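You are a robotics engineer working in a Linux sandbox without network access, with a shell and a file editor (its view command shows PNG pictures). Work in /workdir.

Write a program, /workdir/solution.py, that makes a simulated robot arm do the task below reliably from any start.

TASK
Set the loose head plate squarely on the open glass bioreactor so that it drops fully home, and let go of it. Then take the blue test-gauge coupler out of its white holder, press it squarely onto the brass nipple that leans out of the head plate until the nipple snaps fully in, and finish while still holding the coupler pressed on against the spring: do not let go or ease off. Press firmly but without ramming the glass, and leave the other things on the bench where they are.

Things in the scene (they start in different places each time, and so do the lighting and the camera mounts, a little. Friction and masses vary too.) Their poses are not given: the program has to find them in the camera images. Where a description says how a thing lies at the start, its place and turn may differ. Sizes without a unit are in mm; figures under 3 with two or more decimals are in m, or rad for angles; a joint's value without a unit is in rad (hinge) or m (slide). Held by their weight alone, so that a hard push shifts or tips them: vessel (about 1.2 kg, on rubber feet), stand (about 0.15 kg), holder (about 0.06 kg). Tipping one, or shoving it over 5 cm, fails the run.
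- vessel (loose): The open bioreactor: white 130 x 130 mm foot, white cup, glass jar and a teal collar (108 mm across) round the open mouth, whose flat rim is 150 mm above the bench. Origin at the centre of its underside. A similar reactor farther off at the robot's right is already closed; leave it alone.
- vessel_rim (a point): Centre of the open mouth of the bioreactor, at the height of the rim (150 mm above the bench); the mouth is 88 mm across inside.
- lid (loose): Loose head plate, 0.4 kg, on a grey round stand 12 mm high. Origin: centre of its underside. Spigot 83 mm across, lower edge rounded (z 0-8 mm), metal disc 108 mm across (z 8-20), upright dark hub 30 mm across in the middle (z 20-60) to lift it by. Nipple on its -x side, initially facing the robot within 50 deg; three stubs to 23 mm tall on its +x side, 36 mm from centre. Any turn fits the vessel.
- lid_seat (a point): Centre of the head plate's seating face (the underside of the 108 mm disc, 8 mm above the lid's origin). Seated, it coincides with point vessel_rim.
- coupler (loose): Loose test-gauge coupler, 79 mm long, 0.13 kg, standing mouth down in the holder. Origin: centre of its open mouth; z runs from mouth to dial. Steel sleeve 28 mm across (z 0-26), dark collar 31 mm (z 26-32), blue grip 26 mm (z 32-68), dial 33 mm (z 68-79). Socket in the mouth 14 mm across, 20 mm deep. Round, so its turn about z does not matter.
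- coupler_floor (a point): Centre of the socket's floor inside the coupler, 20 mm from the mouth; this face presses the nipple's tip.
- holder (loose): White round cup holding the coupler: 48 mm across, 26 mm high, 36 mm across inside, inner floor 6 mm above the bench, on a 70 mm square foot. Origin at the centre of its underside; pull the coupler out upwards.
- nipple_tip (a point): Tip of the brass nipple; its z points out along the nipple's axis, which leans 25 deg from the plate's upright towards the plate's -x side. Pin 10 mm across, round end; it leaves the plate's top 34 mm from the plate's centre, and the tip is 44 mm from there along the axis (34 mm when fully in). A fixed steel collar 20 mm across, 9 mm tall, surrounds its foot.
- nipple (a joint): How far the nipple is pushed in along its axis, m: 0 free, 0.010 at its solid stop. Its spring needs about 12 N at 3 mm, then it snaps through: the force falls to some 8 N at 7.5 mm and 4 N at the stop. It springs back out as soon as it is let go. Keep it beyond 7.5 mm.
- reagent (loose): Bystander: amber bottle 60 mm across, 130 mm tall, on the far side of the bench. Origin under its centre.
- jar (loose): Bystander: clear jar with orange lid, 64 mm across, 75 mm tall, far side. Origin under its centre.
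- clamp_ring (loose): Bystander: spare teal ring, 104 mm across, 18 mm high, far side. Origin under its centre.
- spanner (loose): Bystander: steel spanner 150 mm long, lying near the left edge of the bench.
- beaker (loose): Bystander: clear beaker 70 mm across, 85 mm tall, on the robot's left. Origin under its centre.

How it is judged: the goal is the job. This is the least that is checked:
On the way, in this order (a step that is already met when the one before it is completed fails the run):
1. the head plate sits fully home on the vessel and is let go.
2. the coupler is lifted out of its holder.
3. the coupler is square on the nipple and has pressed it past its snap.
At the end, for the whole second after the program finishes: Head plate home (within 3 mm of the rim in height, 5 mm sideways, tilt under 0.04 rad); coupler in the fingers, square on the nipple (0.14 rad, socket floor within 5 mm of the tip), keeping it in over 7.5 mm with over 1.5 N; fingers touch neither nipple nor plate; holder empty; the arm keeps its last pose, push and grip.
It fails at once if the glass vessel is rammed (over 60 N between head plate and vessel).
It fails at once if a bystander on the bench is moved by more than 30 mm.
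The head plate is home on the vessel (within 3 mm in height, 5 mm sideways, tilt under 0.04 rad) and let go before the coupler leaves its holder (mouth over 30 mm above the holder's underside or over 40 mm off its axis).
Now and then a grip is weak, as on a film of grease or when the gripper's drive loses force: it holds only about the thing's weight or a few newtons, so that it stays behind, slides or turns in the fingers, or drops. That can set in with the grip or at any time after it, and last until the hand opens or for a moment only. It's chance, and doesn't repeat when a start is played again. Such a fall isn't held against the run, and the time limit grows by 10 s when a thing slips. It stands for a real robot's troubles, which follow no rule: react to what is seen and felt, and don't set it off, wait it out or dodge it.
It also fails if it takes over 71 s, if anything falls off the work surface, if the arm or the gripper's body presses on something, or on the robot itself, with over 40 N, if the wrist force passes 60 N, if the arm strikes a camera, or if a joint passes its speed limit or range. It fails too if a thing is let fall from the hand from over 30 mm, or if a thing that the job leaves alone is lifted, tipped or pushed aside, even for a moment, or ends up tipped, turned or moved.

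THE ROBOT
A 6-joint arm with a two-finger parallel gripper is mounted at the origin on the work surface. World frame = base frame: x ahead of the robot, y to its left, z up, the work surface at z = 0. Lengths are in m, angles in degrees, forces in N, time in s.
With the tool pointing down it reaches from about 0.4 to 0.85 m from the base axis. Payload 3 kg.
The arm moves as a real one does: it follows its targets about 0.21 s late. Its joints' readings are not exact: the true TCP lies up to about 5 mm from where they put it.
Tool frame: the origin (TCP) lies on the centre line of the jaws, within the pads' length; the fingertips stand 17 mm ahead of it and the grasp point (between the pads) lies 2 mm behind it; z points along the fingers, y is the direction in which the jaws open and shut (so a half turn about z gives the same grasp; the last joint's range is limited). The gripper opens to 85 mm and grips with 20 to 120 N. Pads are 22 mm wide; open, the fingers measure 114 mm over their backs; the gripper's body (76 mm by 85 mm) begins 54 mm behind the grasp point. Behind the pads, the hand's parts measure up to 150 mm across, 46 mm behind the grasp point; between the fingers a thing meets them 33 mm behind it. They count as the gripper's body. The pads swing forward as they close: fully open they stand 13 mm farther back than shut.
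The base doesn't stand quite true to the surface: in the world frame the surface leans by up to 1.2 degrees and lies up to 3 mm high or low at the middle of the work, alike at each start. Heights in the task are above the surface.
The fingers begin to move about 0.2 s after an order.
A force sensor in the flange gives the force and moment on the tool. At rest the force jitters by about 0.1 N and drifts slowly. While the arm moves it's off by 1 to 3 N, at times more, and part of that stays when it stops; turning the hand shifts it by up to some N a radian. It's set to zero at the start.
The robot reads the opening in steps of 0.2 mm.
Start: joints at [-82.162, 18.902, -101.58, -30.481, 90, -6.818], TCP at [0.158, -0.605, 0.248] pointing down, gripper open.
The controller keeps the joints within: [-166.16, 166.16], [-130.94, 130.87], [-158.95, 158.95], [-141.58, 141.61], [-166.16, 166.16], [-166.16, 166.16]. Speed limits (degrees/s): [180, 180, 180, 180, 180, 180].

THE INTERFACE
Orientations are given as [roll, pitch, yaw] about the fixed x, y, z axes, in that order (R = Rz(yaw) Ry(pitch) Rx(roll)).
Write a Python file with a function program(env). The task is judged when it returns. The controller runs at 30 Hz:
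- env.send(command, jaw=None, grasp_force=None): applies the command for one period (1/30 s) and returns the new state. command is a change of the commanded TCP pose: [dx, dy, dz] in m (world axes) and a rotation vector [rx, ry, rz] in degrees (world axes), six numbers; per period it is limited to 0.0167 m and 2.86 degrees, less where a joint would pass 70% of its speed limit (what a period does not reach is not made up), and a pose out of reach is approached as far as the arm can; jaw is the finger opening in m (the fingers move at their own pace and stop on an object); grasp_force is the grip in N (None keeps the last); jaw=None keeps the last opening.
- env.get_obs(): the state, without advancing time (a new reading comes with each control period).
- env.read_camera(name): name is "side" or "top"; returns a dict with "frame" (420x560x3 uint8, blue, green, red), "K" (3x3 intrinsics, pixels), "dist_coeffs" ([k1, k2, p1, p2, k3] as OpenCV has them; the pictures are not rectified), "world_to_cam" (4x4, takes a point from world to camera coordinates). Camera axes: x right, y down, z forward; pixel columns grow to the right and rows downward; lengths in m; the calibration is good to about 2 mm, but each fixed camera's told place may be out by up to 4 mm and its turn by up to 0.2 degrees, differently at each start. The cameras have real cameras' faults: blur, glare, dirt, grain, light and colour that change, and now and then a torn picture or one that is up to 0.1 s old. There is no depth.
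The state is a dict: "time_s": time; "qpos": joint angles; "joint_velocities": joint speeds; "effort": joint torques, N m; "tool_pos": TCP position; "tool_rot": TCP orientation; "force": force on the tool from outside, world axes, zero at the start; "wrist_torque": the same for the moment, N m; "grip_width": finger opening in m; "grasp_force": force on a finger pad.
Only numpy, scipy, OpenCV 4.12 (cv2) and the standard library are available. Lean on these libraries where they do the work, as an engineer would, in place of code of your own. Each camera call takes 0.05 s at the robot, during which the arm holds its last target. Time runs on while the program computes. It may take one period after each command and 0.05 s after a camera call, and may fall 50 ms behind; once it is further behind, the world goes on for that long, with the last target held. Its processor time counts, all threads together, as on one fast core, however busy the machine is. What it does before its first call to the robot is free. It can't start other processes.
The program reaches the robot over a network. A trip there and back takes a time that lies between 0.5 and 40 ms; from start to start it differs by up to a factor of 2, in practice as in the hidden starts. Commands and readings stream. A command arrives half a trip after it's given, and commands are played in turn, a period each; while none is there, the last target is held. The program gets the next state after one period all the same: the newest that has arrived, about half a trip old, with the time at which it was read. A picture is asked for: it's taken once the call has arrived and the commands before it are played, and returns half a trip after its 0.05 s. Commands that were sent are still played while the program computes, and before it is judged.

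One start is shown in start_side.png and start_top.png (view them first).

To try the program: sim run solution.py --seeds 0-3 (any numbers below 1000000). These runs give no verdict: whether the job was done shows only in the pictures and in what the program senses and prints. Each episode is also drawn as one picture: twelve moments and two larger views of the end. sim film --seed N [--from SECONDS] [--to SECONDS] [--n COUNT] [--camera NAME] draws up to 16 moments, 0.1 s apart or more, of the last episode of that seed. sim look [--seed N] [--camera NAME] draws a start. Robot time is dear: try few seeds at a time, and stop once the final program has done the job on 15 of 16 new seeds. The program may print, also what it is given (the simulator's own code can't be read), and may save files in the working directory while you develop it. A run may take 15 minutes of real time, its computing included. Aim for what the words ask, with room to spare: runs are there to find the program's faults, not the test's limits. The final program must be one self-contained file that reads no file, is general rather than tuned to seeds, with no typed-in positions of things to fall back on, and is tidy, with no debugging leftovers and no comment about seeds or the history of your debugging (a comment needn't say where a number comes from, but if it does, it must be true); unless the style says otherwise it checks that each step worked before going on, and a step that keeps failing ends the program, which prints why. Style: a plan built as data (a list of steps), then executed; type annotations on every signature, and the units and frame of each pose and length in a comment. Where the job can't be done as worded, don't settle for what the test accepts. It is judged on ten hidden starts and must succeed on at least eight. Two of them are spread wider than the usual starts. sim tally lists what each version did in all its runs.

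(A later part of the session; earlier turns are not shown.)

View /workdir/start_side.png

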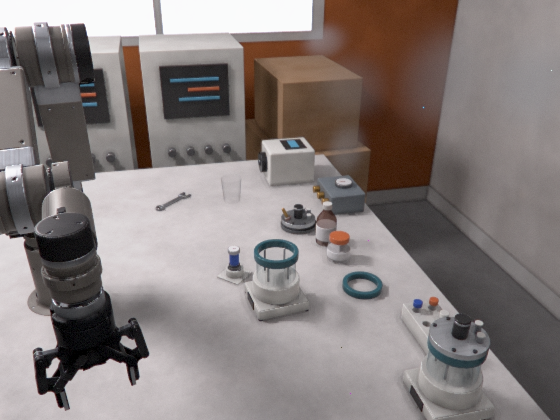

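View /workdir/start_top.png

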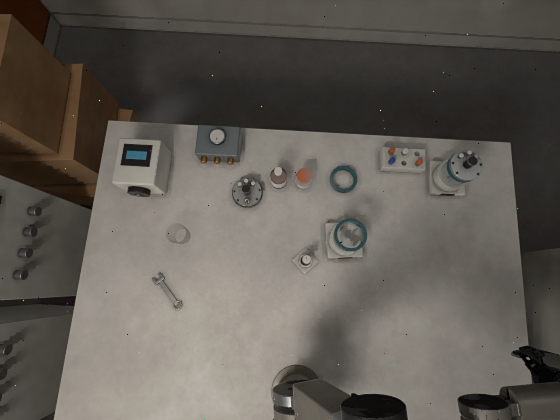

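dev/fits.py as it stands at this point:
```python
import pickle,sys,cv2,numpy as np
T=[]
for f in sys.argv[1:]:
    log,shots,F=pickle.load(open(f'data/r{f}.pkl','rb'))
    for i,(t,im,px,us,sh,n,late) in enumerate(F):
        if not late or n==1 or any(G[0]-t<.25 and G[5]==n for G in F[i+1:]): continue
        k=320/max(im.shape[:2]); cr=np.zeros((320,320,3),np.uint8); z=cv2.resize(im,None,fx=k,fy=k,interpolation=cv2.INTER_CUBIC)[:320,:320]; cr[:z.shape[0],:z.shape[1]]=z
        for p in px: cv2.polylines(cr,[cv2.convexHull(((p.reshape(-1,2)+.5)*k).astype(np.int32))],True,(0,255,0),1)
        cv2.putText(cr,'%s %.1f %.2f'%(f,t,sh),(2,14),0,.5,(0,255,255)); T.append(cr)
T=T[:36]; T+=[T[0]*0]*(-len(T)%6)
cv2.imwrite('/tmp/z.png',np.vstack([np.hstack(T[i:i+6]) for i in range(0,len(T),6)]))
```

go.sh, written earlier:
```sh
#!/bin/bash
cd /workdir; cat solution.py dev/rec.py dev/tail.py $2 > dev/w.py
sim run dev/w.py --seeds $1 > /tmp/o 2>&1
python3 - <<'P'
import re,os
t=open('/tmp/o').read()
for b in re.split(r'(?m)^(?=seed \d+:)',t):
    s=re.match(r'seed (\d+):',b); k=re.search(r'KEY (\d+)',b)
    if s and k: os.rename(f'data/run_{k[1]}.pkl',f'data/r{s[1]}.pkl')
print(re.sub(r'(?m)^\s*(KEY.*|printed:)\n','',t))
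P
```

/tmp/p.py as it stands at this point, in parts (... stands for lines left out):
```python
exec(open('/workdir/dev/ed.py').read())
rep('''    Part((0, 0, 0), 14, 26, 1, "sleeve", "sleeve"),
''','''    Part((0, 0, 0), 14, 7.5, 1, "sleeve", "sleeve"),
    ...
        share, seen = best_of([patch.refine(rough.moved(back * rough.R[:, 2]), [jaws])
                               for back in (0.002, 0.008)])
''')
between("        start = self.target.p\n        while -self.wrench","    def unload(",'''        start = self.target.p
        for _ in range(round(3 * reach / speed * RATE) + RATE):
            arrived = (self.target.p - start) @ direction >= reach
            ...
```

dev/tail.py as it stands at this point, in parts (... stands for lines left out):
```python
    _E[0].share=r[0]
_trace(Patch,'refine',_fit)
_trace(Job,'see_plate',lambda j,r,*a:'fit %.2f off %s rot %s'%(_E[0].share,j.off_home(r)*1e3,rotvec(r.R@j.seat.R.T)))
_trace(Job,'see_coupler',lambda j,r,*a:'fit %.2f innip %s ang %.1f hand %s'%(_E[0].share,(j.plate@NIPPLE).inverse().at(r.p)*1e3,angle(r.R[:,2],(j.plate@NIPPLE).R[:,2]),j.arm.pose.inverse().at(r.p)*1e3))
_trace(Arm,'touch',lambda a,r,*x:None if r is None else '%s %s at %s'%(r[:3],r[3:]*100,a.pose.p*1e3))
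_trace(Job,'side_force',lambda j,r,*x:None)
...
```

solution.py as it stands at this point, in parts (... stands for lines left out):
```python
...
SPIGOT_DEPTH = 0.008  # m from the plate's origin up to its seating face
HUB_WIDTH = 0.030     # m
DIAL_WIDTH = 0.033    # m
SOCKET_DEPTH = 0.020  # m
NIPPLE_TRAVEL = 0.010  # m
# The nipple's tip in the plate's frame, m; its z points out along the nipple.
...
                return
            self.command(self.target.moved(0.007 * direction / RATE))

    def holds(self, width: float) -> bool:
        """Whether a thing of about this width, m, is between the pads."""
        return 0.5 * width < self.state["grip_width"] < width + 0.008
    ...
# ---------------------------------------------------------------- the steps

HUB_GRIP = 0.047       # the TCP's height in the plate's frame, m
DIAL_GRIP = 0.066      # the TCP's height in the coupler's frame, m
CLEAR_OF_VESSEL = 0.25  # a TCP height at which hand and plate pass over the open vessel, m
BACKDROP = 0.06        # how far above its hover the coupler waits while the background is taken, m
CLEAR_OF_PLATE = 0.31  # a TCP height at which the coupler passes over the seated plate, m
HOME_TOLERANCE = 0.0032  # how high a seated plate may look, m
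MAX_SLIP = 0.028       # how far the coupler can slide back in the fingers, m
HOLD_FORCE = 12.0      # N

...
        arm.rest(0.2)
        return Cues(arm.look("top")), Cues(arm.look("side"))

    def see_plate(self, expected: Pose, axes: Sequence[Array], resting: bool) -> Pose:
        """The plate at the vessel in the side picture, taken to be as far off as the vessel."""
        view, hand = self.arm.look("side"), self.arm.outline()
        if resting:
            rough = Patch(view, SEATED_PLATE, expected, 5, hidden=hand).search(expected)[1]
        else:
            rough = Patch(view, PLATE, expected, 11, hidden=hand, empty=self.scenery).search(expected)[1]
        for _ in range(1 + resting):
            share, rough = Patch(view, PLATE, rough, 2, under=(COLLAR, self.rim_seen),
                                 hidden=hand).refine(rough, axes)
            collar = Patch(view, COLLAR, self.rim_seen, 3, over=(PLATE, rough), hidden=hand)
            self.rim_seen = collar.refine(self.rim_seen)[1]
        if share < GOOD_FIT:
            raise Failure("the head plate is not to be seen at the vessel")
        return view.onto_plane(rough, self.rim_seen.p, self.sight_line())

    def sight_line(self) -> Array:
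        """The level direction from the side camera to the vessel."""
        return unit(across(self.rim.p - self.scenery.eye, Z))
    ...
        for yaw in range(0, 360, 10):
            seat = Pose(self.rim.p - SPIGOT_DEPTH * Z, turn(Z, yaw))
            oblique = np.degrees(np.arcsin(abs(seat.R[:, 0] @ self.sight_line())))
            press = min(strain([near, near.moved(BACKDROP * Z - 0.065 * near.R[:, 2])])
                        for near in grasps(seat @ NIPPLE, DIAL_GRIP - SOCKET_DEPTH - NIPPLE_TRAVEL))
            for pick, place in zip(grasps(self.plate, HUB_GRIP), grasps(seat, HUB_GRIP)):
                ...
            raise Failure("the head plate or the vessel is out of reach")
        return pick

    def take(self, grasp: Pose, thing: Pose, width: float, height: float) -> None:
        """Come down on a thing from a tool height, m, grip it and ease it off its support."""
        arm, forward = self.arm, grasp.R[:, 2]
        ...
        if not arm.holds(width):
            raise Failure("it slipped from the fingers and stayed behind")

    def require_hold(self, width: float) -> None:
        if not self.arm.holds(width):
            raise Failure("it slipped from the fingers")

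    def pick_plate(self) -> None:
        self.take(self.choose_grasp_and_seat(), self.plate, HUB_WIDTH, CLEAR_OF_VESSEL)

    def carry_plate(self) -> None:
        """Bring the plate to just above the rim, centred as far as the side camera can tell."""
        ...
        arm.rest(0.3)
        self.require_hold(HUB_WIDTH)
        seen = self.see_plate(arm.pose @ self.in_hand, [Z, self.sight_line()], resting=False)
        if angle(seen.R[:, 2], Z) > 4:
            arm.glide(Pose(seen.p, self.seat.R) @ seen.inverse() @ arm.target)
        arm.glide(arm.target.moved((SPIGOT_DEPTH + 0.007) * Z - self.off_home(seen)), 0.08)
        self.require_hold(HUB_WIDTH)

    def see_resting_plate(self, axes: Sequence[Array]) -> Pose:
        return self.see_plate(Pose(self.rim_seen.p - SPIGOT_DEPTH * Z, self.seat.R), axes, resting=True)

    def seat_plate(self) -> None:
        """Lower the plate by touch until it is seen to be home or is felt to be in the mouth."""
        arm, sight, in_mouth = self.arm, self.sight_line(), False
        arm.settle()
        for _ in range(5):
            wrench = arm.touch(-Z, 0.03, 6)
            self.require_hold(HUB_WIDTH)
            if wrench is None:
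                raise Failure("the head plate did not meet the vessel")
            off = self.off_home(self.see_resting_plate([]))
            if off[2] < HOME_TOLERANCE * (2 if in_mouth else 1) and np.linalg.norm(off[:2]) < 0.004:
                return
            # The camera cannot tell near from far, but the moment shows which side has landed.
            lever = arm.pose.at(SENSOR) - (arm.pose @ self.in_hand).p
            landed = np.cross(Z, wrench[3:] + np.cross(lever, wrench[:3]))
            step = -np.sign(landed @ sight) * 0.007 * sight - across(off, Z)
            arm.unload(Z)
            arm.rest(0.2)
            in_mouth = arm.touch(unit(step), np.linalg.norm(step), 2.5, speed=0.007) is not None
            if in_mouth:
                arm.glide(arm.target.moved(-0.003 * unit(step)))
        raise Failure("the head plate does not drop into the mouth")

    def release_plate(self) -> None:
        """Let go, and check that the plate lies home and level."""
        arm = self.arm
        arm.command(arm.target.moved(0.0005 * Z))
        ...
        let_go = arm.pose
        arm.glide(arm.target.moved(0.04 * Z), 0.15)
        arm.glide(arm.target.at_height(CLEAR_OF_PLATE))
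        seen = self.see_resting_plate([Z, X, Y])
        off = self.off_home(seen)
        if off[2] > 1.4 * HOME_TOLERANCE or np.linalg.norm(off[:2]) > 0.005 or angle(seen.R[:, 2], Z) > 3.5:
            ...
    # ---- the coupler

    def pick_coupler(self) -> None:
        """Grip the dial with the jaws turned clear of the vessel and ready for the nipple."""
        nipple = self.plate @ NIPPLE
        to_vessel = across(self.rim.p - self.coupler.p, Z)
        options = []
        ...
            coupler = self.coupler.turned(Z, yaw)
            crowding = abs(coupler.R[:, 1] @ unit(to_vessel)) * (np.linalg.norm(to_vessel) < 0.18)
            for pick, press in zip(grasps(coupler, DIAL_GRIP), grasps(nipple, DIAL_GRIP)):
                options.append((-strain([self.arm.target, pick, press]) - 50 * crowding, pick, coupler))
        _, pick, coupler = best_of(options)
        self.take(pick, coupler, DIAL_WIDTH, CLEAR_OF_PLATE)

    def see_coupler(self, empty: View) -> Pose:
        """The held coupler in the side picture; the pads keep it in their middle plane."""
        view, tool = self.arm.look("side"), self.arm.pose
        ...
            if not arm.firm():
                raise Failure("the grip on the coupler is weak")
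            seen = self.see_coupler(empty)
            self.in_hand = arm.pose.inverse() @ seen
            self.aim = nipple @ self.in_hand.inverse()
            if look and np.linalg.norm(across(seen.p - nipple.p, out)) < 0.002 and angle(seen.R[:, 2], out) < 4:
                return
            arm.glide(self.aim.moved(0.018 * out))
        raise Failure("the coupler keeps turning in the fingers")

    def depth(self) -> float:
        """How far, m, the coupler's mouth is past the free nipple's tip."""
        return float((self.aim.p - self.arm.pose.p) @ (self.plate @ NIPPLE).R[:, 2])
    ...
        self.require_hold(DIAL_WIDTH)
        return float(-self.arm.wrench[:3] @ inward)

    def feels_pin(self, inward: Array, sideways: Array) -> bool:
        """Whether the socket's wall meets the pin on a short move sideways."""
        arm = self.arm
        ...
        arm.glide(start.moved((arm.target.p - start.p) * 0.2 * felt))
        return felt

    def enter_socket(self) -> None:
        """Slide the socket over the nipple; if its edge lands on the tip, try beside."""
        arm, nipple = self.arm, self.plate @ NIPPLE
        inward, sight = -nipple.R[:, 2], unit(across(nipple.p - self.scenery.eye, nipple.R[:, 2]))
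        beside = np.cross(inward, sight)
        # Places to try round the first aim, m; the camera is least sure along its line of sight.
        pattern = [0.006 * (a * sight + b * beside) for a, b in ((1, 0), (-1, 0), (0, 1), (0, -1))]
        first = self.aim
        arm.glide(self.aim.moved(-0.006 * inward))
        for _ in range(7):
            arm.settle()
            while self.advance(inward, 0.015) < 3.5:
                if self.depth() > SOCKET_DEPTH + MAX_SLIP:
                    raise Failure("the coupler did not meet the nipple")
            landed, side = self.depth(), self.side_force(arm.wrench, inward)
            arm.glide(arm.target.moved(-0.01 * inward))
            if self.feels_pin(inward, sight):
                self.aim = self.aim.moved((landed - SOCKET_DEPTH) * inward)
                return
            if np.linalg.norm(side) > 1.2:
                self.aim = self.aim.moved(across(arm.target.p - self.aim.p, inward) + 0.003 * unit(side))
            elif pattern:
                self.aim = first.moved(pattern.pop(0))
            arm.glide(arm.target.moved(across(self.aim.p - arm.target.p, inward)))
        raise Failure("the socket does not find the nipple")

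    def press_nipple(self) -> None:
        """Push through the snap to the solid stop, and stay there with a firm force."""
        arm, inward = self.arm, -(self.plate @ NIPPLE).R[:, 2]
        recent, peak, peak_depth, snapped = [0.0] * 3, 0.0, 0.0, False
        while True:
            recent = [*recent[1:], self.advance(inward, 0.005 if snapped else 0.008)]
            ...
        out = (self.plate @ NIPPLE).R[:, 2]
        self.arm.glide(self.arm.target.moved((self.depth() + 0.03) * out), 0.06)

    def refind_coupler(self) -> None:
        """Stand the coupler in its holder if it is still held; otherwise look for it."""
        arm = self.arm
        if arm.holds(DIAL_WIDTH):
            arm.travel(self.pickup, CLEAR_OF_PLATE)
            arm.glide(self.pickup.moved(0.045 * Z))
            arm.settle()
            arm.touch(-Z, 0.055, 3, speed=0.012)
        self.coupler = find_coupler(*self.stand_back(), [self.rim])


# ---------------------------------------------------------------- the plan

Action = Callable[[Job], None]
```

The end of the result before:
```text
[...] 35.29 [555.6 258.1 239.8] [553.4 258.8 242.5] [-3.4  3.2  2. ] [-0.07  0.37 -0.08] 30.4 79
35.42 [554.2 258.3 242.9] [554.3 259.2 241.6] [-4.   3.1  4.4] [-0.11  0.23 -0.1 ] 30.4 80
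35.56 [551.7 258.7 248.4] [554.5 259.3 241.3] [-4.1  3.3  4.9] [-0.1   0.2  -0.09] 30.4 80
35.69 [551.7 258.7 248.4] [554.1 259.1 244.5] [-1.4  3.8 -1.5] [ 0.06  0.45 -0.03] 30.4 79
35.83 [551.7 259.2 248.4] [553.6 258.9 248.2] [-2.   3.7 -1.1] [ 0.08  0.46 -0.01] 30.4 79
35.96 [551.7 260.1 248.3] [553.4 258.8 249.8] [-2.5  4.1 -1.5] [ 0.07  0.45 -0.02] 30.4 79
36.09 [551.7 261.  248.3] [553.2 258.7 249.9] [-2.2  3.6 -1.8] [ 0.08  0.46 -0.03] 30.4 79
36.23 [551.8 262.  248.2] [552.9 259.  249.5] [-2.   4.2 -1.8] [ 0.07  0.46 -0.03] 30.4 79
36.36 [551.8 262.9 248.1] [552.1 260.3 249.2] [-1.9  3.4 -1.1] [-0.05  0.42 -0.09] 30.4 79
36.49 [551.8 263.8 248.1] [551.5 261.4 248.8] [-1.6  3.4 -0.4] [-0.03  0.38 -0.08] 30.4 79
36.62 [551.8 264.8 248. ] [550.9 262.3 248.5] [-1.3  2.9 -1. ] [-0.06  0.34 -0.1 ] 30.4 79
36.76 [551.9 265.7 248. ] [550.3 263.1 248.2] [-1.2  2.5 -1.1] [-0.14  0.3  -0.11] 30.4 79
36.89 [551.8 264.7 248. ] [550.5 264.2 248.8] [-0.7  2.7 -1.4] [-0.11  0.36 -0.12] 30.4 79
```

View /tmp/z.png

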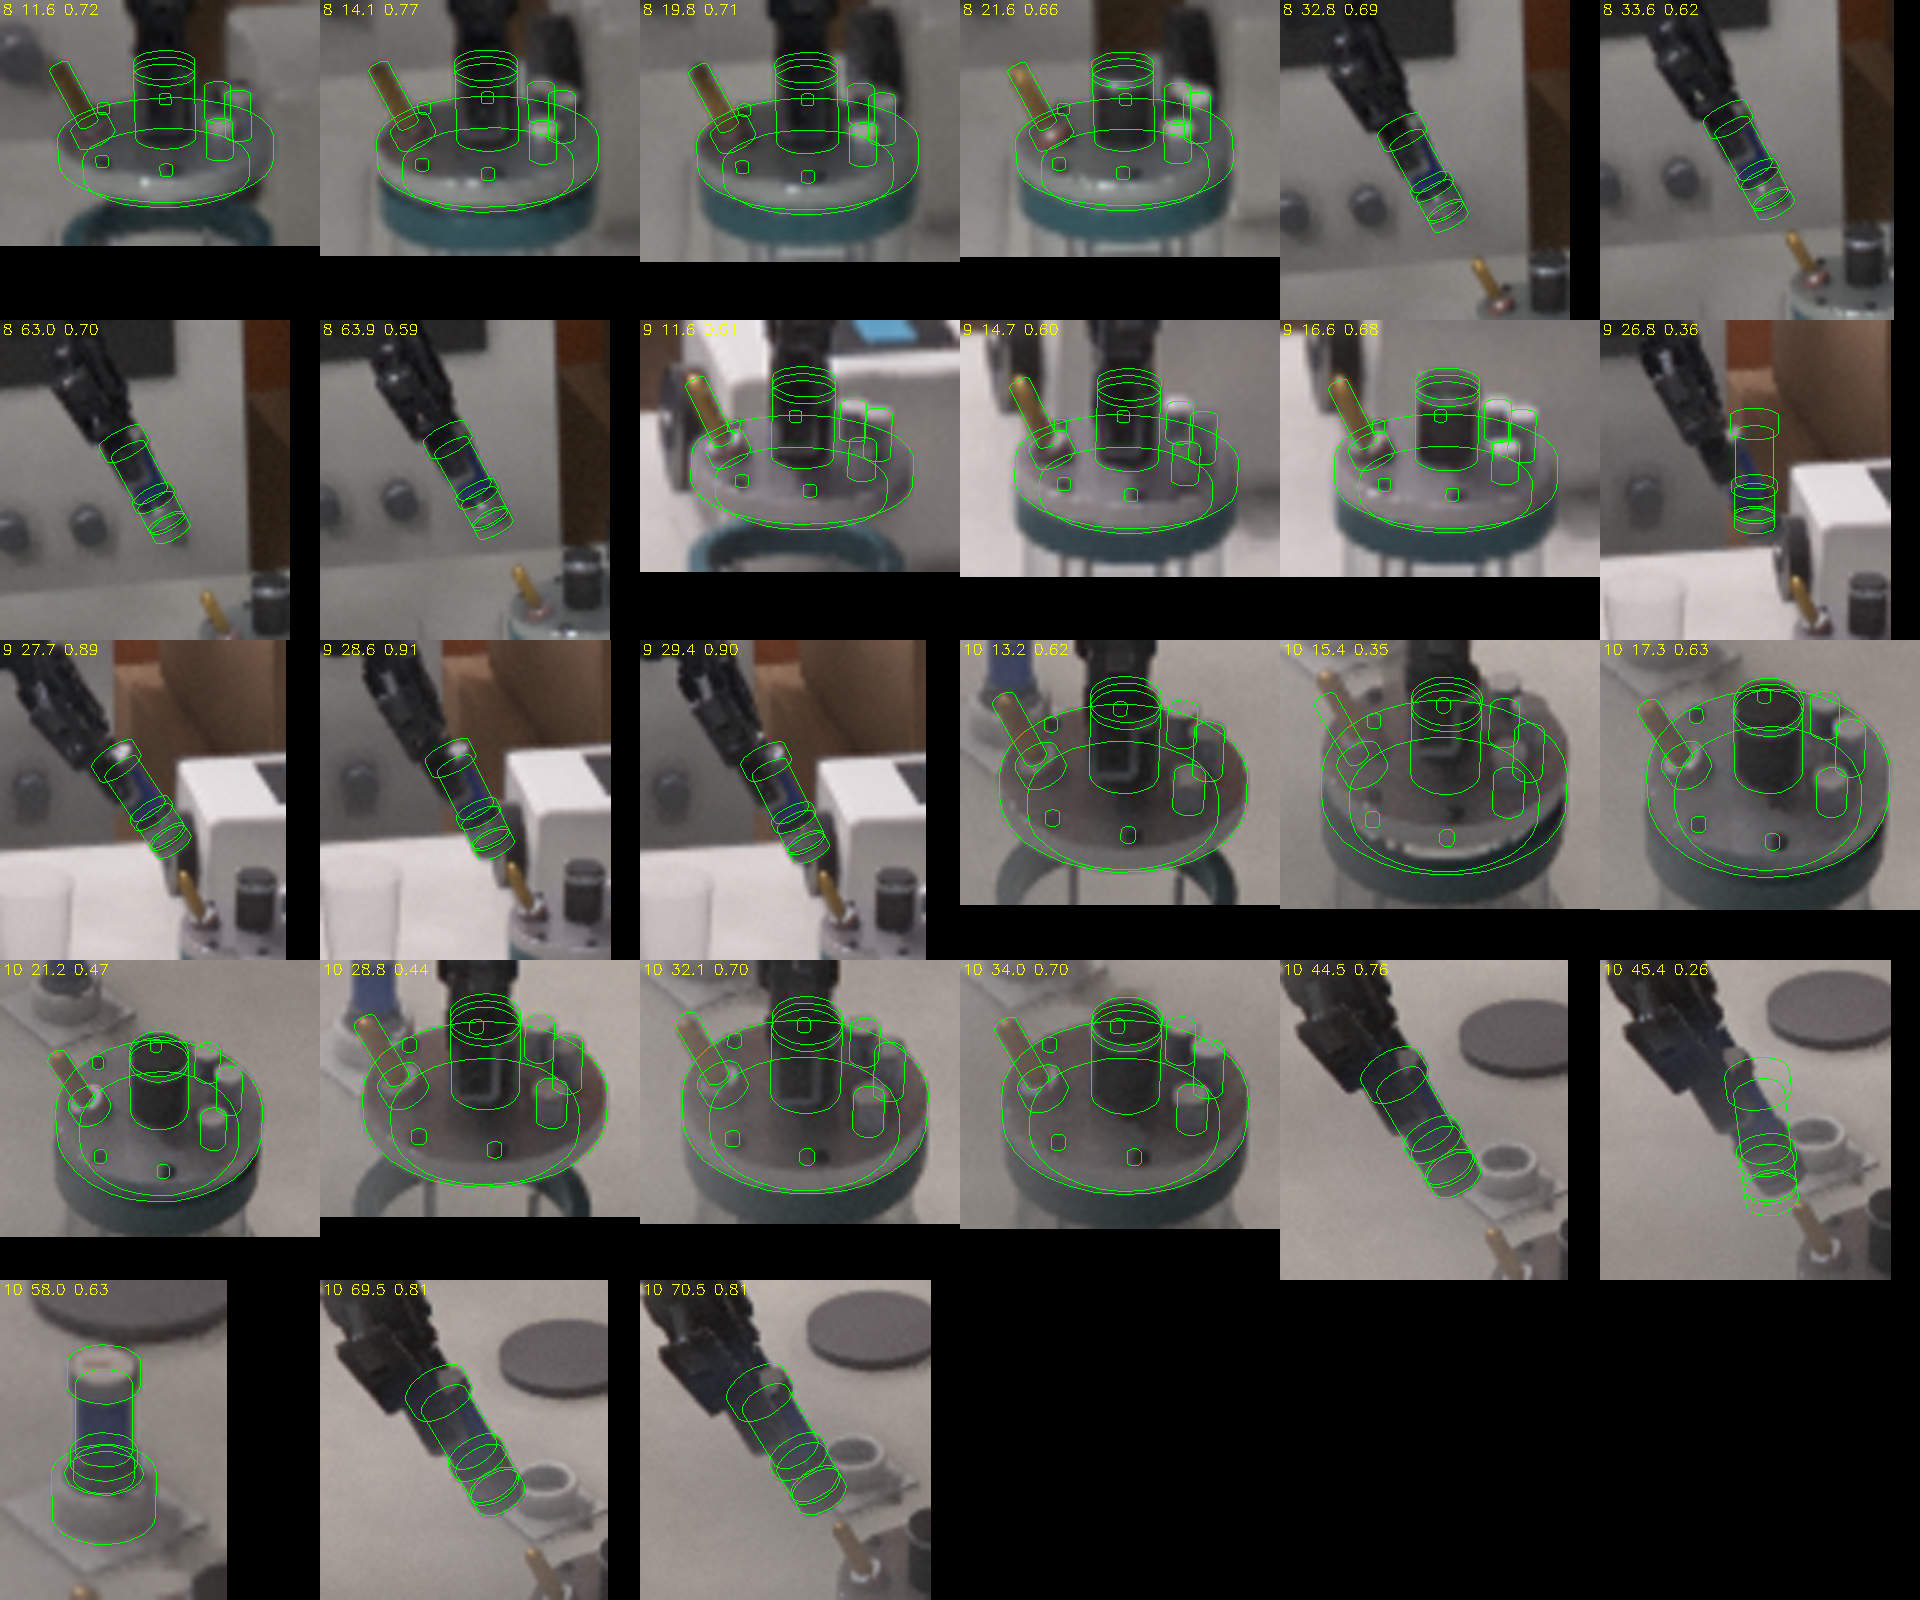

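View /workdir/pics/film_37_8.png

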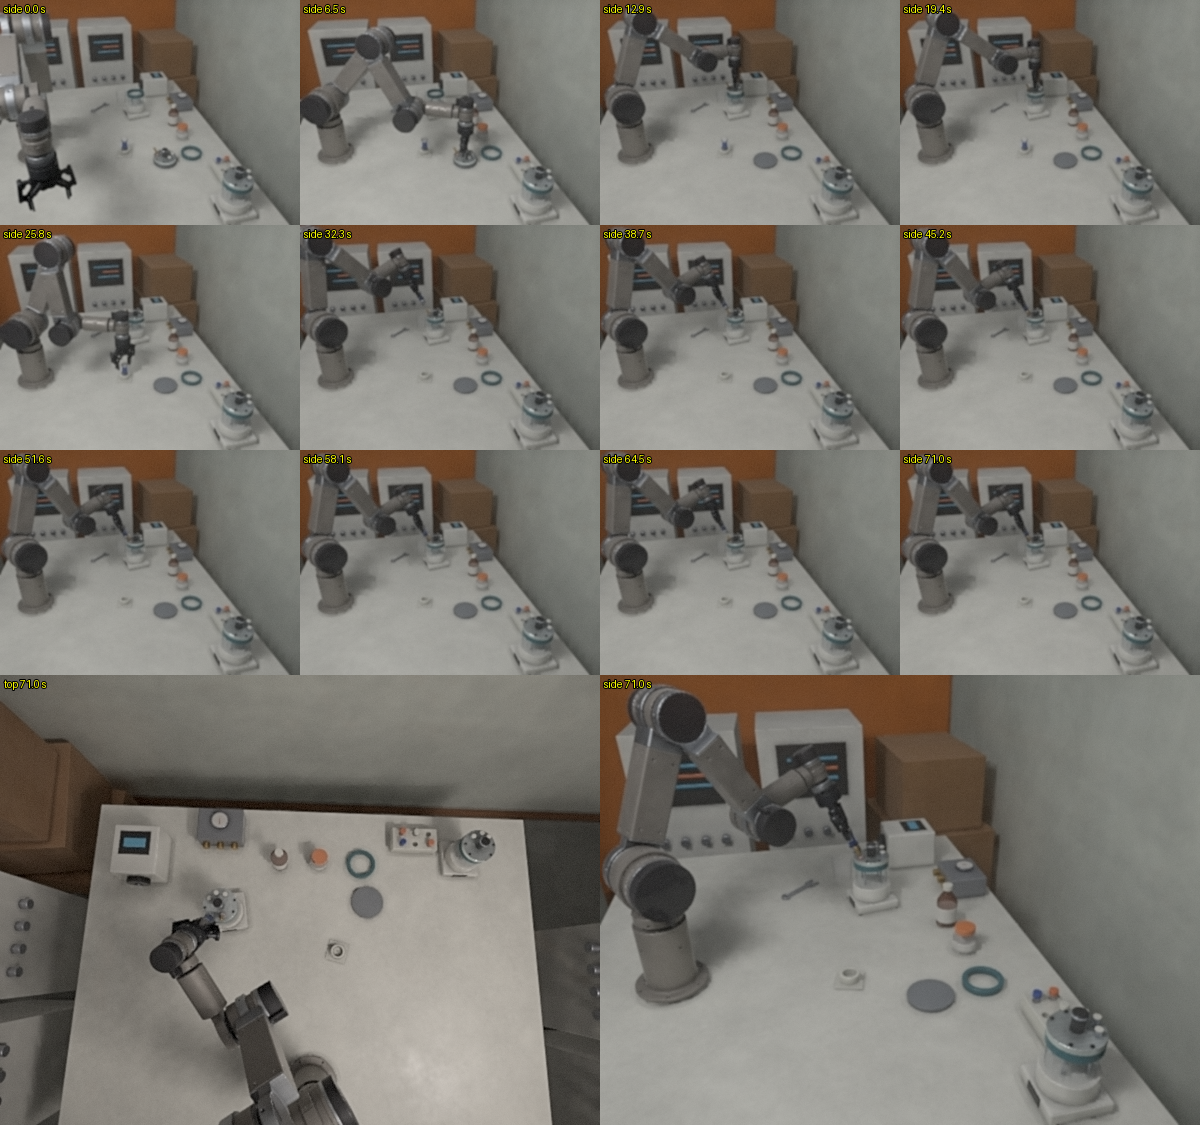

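```bash
cd /workdir; cat > /tmp/p.py <<'E'
exec(open('/workdir/dev/ed.py').read())
between("    def unload(","    def holds(","")
rep("DIAL_GRIP = 0.066      # the TCP's height in the coupler's frame, m","COUPLER_GRIP = 0.0465  # the TCP's height in the coupler's frame, m: the pads span the blue grip")
rep("DIAL_GRIP","COUPLER_GRIP")
rep("SOCKET_DEPTH = 0.020  # m","COUPLER_LENGTH = 0.079  # m\nSOCKET_DEPTH = 0.020  # m")
rep("RATE = 30 ","FINGERTIPS = 0.017   # how far the shut fingertips stand ahead of the TCP, m\nRATE = 30 ")
between("    def see_plate(","    def sight_line(",'''    def see_plate(self, expected: Pose, axes: Sequence[Array], resting: bool) -> Pose:
        """The plate at the vessel in the side picture, taken to be as far off as the vessel."""
        view, hand = self.arm.look("side"), self.arm.outline()
        patch = (Patch(view, SEATED_PLATE, expected, 5, hidden=hand) if resting
                 else Patch(view, PLATE, expected, 11, hidden=hand))
        share, seen = best_of([
            Patch(view, PLATE, start, 2, under=(COLLAR, self.rim_seen), hidden=hand).refine(start, axes)
            for start in (expected, patch.search(expected)[1])])
        if share < GOOD_FIT:
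            raise Failure("the head plate is not to be seen at the vessel")
        collar = Patch(view, COLLAR, self.rim_seen, 3, over=(PLATE, seen), hidden=hand)
        self.rim_seen = collar.refine(self.rim_seen)[1]
        return view.onto_plane(seen, self.rim_seen.p, self.sight_line())

''')
between("    def take(self","    def require_hold(",'''    def take(self, grasp: Pose, thing: Pose, width: float) -> None:
        """Come down on a thing of this width, m, grip it and ease it off its support."""
        arm, forward = self.arm, grasp.R[:, 2]
        arm.glide(grasp.moved(-0.01 * forward))
        arm.settle()
        if arm.touch(forward, 0.01, 3, speed=0.012) is not None:
            arm.glide(arm.target.moved(-0.005 * forward))
        arm.grip(width)
        self.pickup = arm.target
        self.in_hand = arm.target.inverse() @ thing
        arm.glide(arm.target.moved(0.035 * Z), 0.09)
        arm.rest(0.2)
        if not arm.holds(width):
            raise Failure("it slipped from the fingers and stayed behind")

''')
rep('''        self.take(self.choose_grasp_and_seat(), self.plate, HUB_WIDTH, CLEAR_OF_VESSEL)
''','''        arm, grasp = self.arm, self.choose_grasp_and_seat()
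        above = grasp.moved(-0.05 * grasp.R[:, 2])
        arm.command(arm.target, OPEN)
        arm.travel(above, CLEAR_OF_VESSEL)
        if angle(self.plate.R[:, 2], Z) > 3:
            arm.glide(above)
        self.take(grasp, self.plate, HUB_WIDTH)
''')
rep('''        if angle(seen.R[:, 2], Z) > 4:
            arm.glide(Pose(seen.p, self.seat.R) @ seen.inverse() @ arm.target)
''','''        self.in_hand = arm.pose.inverse() @ seen
        if angle(seen.R[:, 2], Z) > 3:
            arm.glide(Pose(seen.p, self.seat.R) @ seen.inverse() @ arm.target)
''')
between("    def see_resting_plate(","    def release_plate(",'''    def seat_plate(self) -> None:
        """Lower the plate by touch, here and there, until it is seen or felt to drop in."""
        arm, sight, landings = self.arm, self.sight_line(), []
        for _ in range(5):
            arm.settle()
            wrench = arm.touch(-Z, 0.03, 6)
            self.require_hold(HUB_WIDTH)
            if wrench is None:
                raise Failure("the head plate did not meet the vessel")
            seen = self.see_plate(arm.pose @ self.in_hand, [], resting=True)
            self.in_hand = arm.pose.inverse() @ seen
            off = self.off_home(seen)
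            landings.append(arm.pose.p[2])
            dropped = landings[-1] < max(landings) - 0.6 * SPIGOT_DEPTH
            if off[2] < HOME_TOLERANCE * (2 if dropped else 1) and np.linalg.norm(off[:2]) < 0.004:
                return
            # The camera cannot tell near from far, but the moment shows which side has landed.
            moment = wrench[3:] + np.cross(arm.pose.at(SENSOR) - seen.p, wrench[:3])
            step = -np.sign(np.cross(Z, moment) @ sight) * 0.005 * sight - across(off, Z)
            arm.glide(arm.target.moved(0.011 * Z))
            arm.rest(0.2)
            arm.glide(arm.target.moved(step))
        raise Failure("the head plate does not drop into the mouth")

''')
rep("seen = self.see_resting_plate([Z, X, Y])","seen = self.see_plate(let_go @ self.in_hand, [Z, X, Y], resting=True)")
rep('"""Grip the dial with the jaws turned clear of the vessel and ready for the nipple."""\n        nipple = self.plate @ NIPPLE','"""Feel the dial\'s height, then grip with the jaws turned clear of the vessel."""\n        arm, nipple = self.arm, self.plate @ NIPPLE')
rep("options.append((-strain([self.arm.target, pick, press]) - 50 * crowding, pick, coupler))","options.append((-strain([arm.target, pick, press]) - 50 * crowding, pick, coupler))")
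rep('''        self.take(pick, coupler, DIAL_WIDTH, CLEAR_OF_PLATE)
''','''        on_dial = pick.moved((COUPLER_LENGTH + FINGERTIPS - COUPLER_GRIP) * Z)
        arm.command(arm.target, 0.0)
        if np.linalg.norm(arm.target.p - on_dial.p) > 0.05:
            arm.travel(on_dial, CLEAR_OF_PLATE)
        arm.glide(on_dial.moved(0.009 * Z))
        arm.settle()
        if arm.touch(-Z, 0.02, 2.5) is None:
            raise Failure("the coupler's dial is not where it was seen")
        error = (arm.pose.p[2] - on_dial.p[2]) * Z
        arm.glide(arm.target.moved(0.01 * Z))
        arm.release()
        self.take(pick.moved(error), coupler.moved(error), DIAL_WIDTH)
''')
between("    def see_coupler(","    def depth(",'''    def see_coupler(self, empty: View) -> Pose | None:
        """The held coupler in the side picture; the pads keep it in their middle plane."""
        view, tool = self.arm.look("side"), self.arm.pose
        jaws, expected = tool.R[:, 1], tool @ self.in_hand
        patch = Patch(view, COUPLER, expected, 10, hidden=self.arm.outline(), empty=empty)
        _, rough = patch.search_silhouette(expected, 6)
        share, seen = best_of([patch.refine(rough.moved(back * rough.R[:, 2])) for back in (0.002, 0.007)])
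        turned_share, turned = best_of([patch.refine(seen.turned(jaws, swing), [jaws]) for swing in (-15, 15)])
        if turned_share > share + 0.08 and angle(turned.R[:, 2], seen.R[:, 2]) > 7:
            share, seen = turned_share, turned
        seen = view.onto_plane(seen, tool.p, jaws)
        between_pads = np.linalg.norm(seen.at(COUPLER_GRIP * Z) - tool.p) < 0.022
        return seen if share > GOOD_FIT and between_pads else None

    def aim_coupler(self) -> None:
        """Line the coupler up with the nipple until a second look agrees."""
        arm, nipple = self.arm, self.plate @ NIPPLE
        out = nipple.R[:, 2]
        hover = nipple.moved(0.03 * out) @ self.in_hand.inverse()
        arm.travel(hover.moved(BACKDROP * Z), CLEAR_OF_PLATE)
        arm.rest(0.2)
        self.require_hold(DIAL_WIDTH)
        empty = arm.look("side")
        arm.glide(hover)
        corrected = False
        for look in range(5):
            arm.rest(0.33)
            self.require_hold(DIAL_WIDTH)
            if (seen := self.see_coupler(empty)) is not None:
                self.in_hand = arm.pose.inverse() @ seen
                miss = np.linalg.norm(across(seen.p - nipple.p, out))
                if corrected and miss < 0.0025 and angle(seen.R[:, 2], out) < 4:
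                    self.aim = nipple @ self.in_hand.inverse()
                    return
                corrected = True
            arm.glide(nipple.moved((0.022 if look % 2 else 0.016) * out) @ self.in_hand.inverse())
        raise Failure("the coupler is not seen to lie still in the fingers")

''')
between("    def feels_pin(","    def press_nipple(",'''    def enter_socket(self) -> None:
        """Slide the socket over the nipple to its floor; after a miss, back off and try beside."""
        arm, nipple = self.arm, self.plate @ NIPPLE
        inward, sight = -nipple.R[:, 2], unit(across(nipple.p - self.scenery.eye, nipple.R[:, 2]))
        beside = np.cross(inward, sight)
        # Shifts of the first aim to try, m; the camera is least sure along its line of sight.
        untried = [0.008 * sight, -0.008 * sight, 0.006 * beside, -0.006 * beside]
        first = self.aim
        for _ in range(6):
            arm.glide(self.aim.moved(-0.007 * inward))
            arm.settle()
            sides = [np.zeros(3)]
            while self.advance(inward, 0.014) < 3.5 and self.depth() < SOCKET_DEPTH + 0.011:
                sides.append(self.side_force(arm.wrench, inward))
            depth, side = self.depth(), np.mean(sides[-3:], axis=0)
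            if abs(depth - SOCKET_DEPTH) < 0.011:
                self.aim = self.aim.moved((depth - SOCKET_DEPTH) * inward)
                return
            here = self.aim.moved(across(arm.target.p - self.aim.p, inward))
            arm.glide(here.moved(-0.009 * inward), 0.08)
            if depth > SOCKET_DEPTH and np.linalg.norm(side) > 0.25:  # it brushed past the pin
                self.aim = here.moved(-0.017 * unit(side))
            elif depth < SOCKET_DEPTH and np.linalg.norm(side) > 1.2:  # the round tip is in the edge
                self.aim = here.moved(0.003 * unit(side))
            elif untried:
                pick = int(len(untried) == 4 and side @ sight < 0)
                self.aim = first.moved(untried.pop(pick))
        raise Failure("the socket does not find the nipple")

''')
rep("MAX_SLIP = 0.028 ","MAX_SLIP = 0.015 ")
between("    def refind_coupler(","# ---------------------------------------------------------------- the plan",'''    def refind_coupler(self) -> None:
        """Stand the coupler back in its holder if it is still held; otherwise look for it."""
        arm = self.arm
        if arm.holds(DIAL_WIDTH):
            arm.travel(self.pickup, CLEAR_OF_PLATE)
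            arm.glide(self.pickup.moved(0.03 * Z))
            arm.settle()
            arm.touch(-Z, 0.04, 3, speed=0.012)
        self.coupler = find_coupler(*self.stand_back(), [self.rim])


''')
rep("near.moved(BACKDROP * Z - 0.065 * near.R[:, 2])","near.moved(BACKDROP * Z - 0.06 * near.R[:, 2])")
save()
E
python3 /tmp/p.py; sed -i "/feels_pin/d; s/_trace(Job,'see_coupler',lambda j,r,\*a:/&'NONE' if r is None else 'w %.1f '%(j.arm.state['grip_width']*1e3)+/" dev/tail.py; dev/go.sh 8-10,1;  python3 dev/fits.py 8 9 10 1
```

View /tmp/z.png

```text
seed 8: stopped at 28.36 s: the arm or the gripper's body pressed on something with over 40 N (gripper body on coupler_c11) (28.36 s, 0.44 s of it while the program computed)
  peaks (forces smoothed over 0.04 s; joint_speed as a share of its limit): {'wrist_N': 19.83, 'joint_speed': 0.37}
      0.7 choose_grasp_and_seat rim [552.7 299.6 146.4] plate [ 603.  -196.5    8.2] [  0.    0.  -26.9] seat -10
     11.5 see_plate fit 0.70 off [-0.2  0.  41.2] rot [-0.  -0.2 -0.6]
     13.6 touch [-3.1 -0.8 12.9] [-67.7  60.9 -11. ] at [553.7 299.5 199.6]
     13.8 see_plate fit 0.75 off [ 0.6 -0.1  6.3] rot [ 0.  -0.3 -0.6]
     17.1 touch [-2.2 -1.2 12.6] [22.  37.7  7.6] at [553.8 304.7 192.4]
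     17.3 see_plate fit 0.71 off [-0.2  0.   1.4] rot [ 0.1 -0.2 -0.5]
     19.2 see_plate fit 0.68 off [0.2 0.1 0.5] rot [-1.  -0.5 -0.7]
     24.1 touch [-4.1  0.5 19.8] [19.6 74.3  0.7] at [427.5 -90.2  97.6]
    weak at [12. 24.] force 9.717162880115211
seed 9: ran (37.97 s, 0.53 s of it while the program computed)
  peaks (forces smoothed over 0.04 s; joint_speed as a share of its limit): {'wrist_N': 19.18, 'joint_speed': 0.36}
      0.7 choose_grasp_and_seat rim [627.4 240.4 150.1] plate [ 651.  -240.2    9.7] [  0.   0. -56.] seat -10
     11.4 see_plate fit 0.54 off [ 1.  -0.2 42.7] rot [0.1 0.4 3.7]
     14.3 touch [-0.8 -1.6  9.5] [-3.9  5.9  0.2] at [626.8 240.9 190.3]
     14.6 see_plate fit 0.62 off [ 0.  -0.   1.5] rot [0.2 0.4 3.8]
     16.5 see_plate fit 0.70 off [ 0.1 -0.1  1.7] rot [ 0.1 -0.6  1.7]
     21.1 touch [-3.3  1.5 18.8] [34.4 65.   0.1] at [503.3 -33.4  99.1]
     29.7 see_coupler w 28.1 fit 0.77 innip [-1.8 -0.2 33.7] ang 0.1 hand [-2.7  0.  44.1]
     30.6 see_coupler w 28.1 fit 0.93 innip [-0.8  0.3 17.5] ang 0.2 hand [-1.4  0.  43.5]
    Done: the nipple snapped at 11 N and is held at its stop with 19 N.
    weak at [21.] force 9.39693926135078
    first 2N at depth 19.4, end depth 31.4, max side 3.5, end side [-1.  -2.3] drift [2.4 0.4] end t 36.3
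seed 10: ran (42.73 s, 0.58 s of it while the program computed)
  peaks (forces smoothed over 0.04 s; joint_speed as a share of its limit): {'wrist_N': 21.89, 'joint_speed': 0.39}
      0.7 choose_grasp_and_seat rim [ 475.  -337.8  146.1] plate [527.7 204.7  12.7] [  0.    0.  -15.9] seat -10
     13.1 see_plate fit 0.69 off [ 2.  -0.4 49.4] rot [-0.1 -0.1  1.1]
     15.0 touch [-2.2  2.  13.2] [79.1 30.5  8.7] at [ 473.7 -338.1  194.6]
     15.2 see_plate fit 0.76 off [ 0.5 -0.1 12.9] rot [-0.1 -0.3  1.1]
     18.7 touch [-2.5  1.2 15.4] [29.7 44.9  1.5] at [ 472.2 -343.3  186.8]
     18.9 see_plate fit 0.75 off [-0.1  0.   1.3] rot [-0.2 -0.3  1.1]
     20.9 see_plate fit 0.74 off [-0.4  0.1  1.1] rot [ 0.2 -0.1  1.2]
     25.7 touch [-4.3  1.7 21. ] [38.5 88.7  0.6] at [480.   -2.3  99. ]
     34.6 see_coupler w 27.9 fit 0.88 innip [ 0.4 -0.4 37.3] ang 0.1 hand [-0.4 -0.  40.4]
     35.5 see_coupler w 27.9 fit 0.86 innip [ 1.  -0.6 17.7] ang 0.2 hand [ 0.2  0.  40.1]
    Done: the nipple snapped at 11 N and is held at its stop with 18 N.
    weak at [25. 26.] force 10.656871037062956
    first 2N at depth 19.8, end depth 31.5, max side 3.5, end side [-2.   2.9] drift [ 1.8 -0.8] end t 41.1
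seed 1: ran (41.63 s, 0.97 s of it while the program computed)
  peaks (forces smoothed over 0.04 s; joint_speed as a share of its limit): {'wrist_N': 20.02, 'joint_speed': 0.45}
      1.0 choose_grasp_and_seat rim [ 463.8 -168.9  141.9] plate [592.3 227.8   6.6] [ 0.   0.  13.3] seat 180
     15.4 see_plate fit 0.61 off [-8.1  1.5 55.2] rot [0.1 0.8 0.8]
     18.8 touch [-1.4  1.3  9.9] [ 31.4 -11.4   5.9] at [ 473.4 -175.   181.2]
     19.1 see_plate fit 0.65 off [ 2.  -0.4  3. ] rot [0.1 0.7 0.8]
     21.0 see_plate fit 0.66 off [ 1.7 -0.3  0.8] rot [-0.2  0.4  0.5]
     25.5 touch [-4.6  1.8 19.5] [36.7 85.8 -0.3] at [446.2  36.5  98.8]
     34.0 see_coupler w 28.1 fit 0.82 innip [-6.3  0.1 27.5] ang 0.1 hand [-7.2 -0.  50.9]
     34.8 see_coupler w 28.1 fit 0.41 innip [ 0.4  0.2 16.9] ang 0.2 hand [-6.5  0.  49.8]
    Done: the nipple snapped at 11 N and is held at its stop with 11 N.
    weak at [25. 26.] force 9.697465727222152
    first 2N at depth 18.2, end depth 30.4, max side 4.5, end side [ 2.1 -0.5] drift [-0.   0.5] end t 40.0
seed 1 drawn, picture: /workdir/pics/film_41_1.png
seed 8 drawn, picture: /workdir/pics/film_41_8.png
seed 9 drawn, picture: /workdir/pics/film_41_9.png
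seed 10 drawn, picture: /workdir/pics/film_41_10.png
4 run
```

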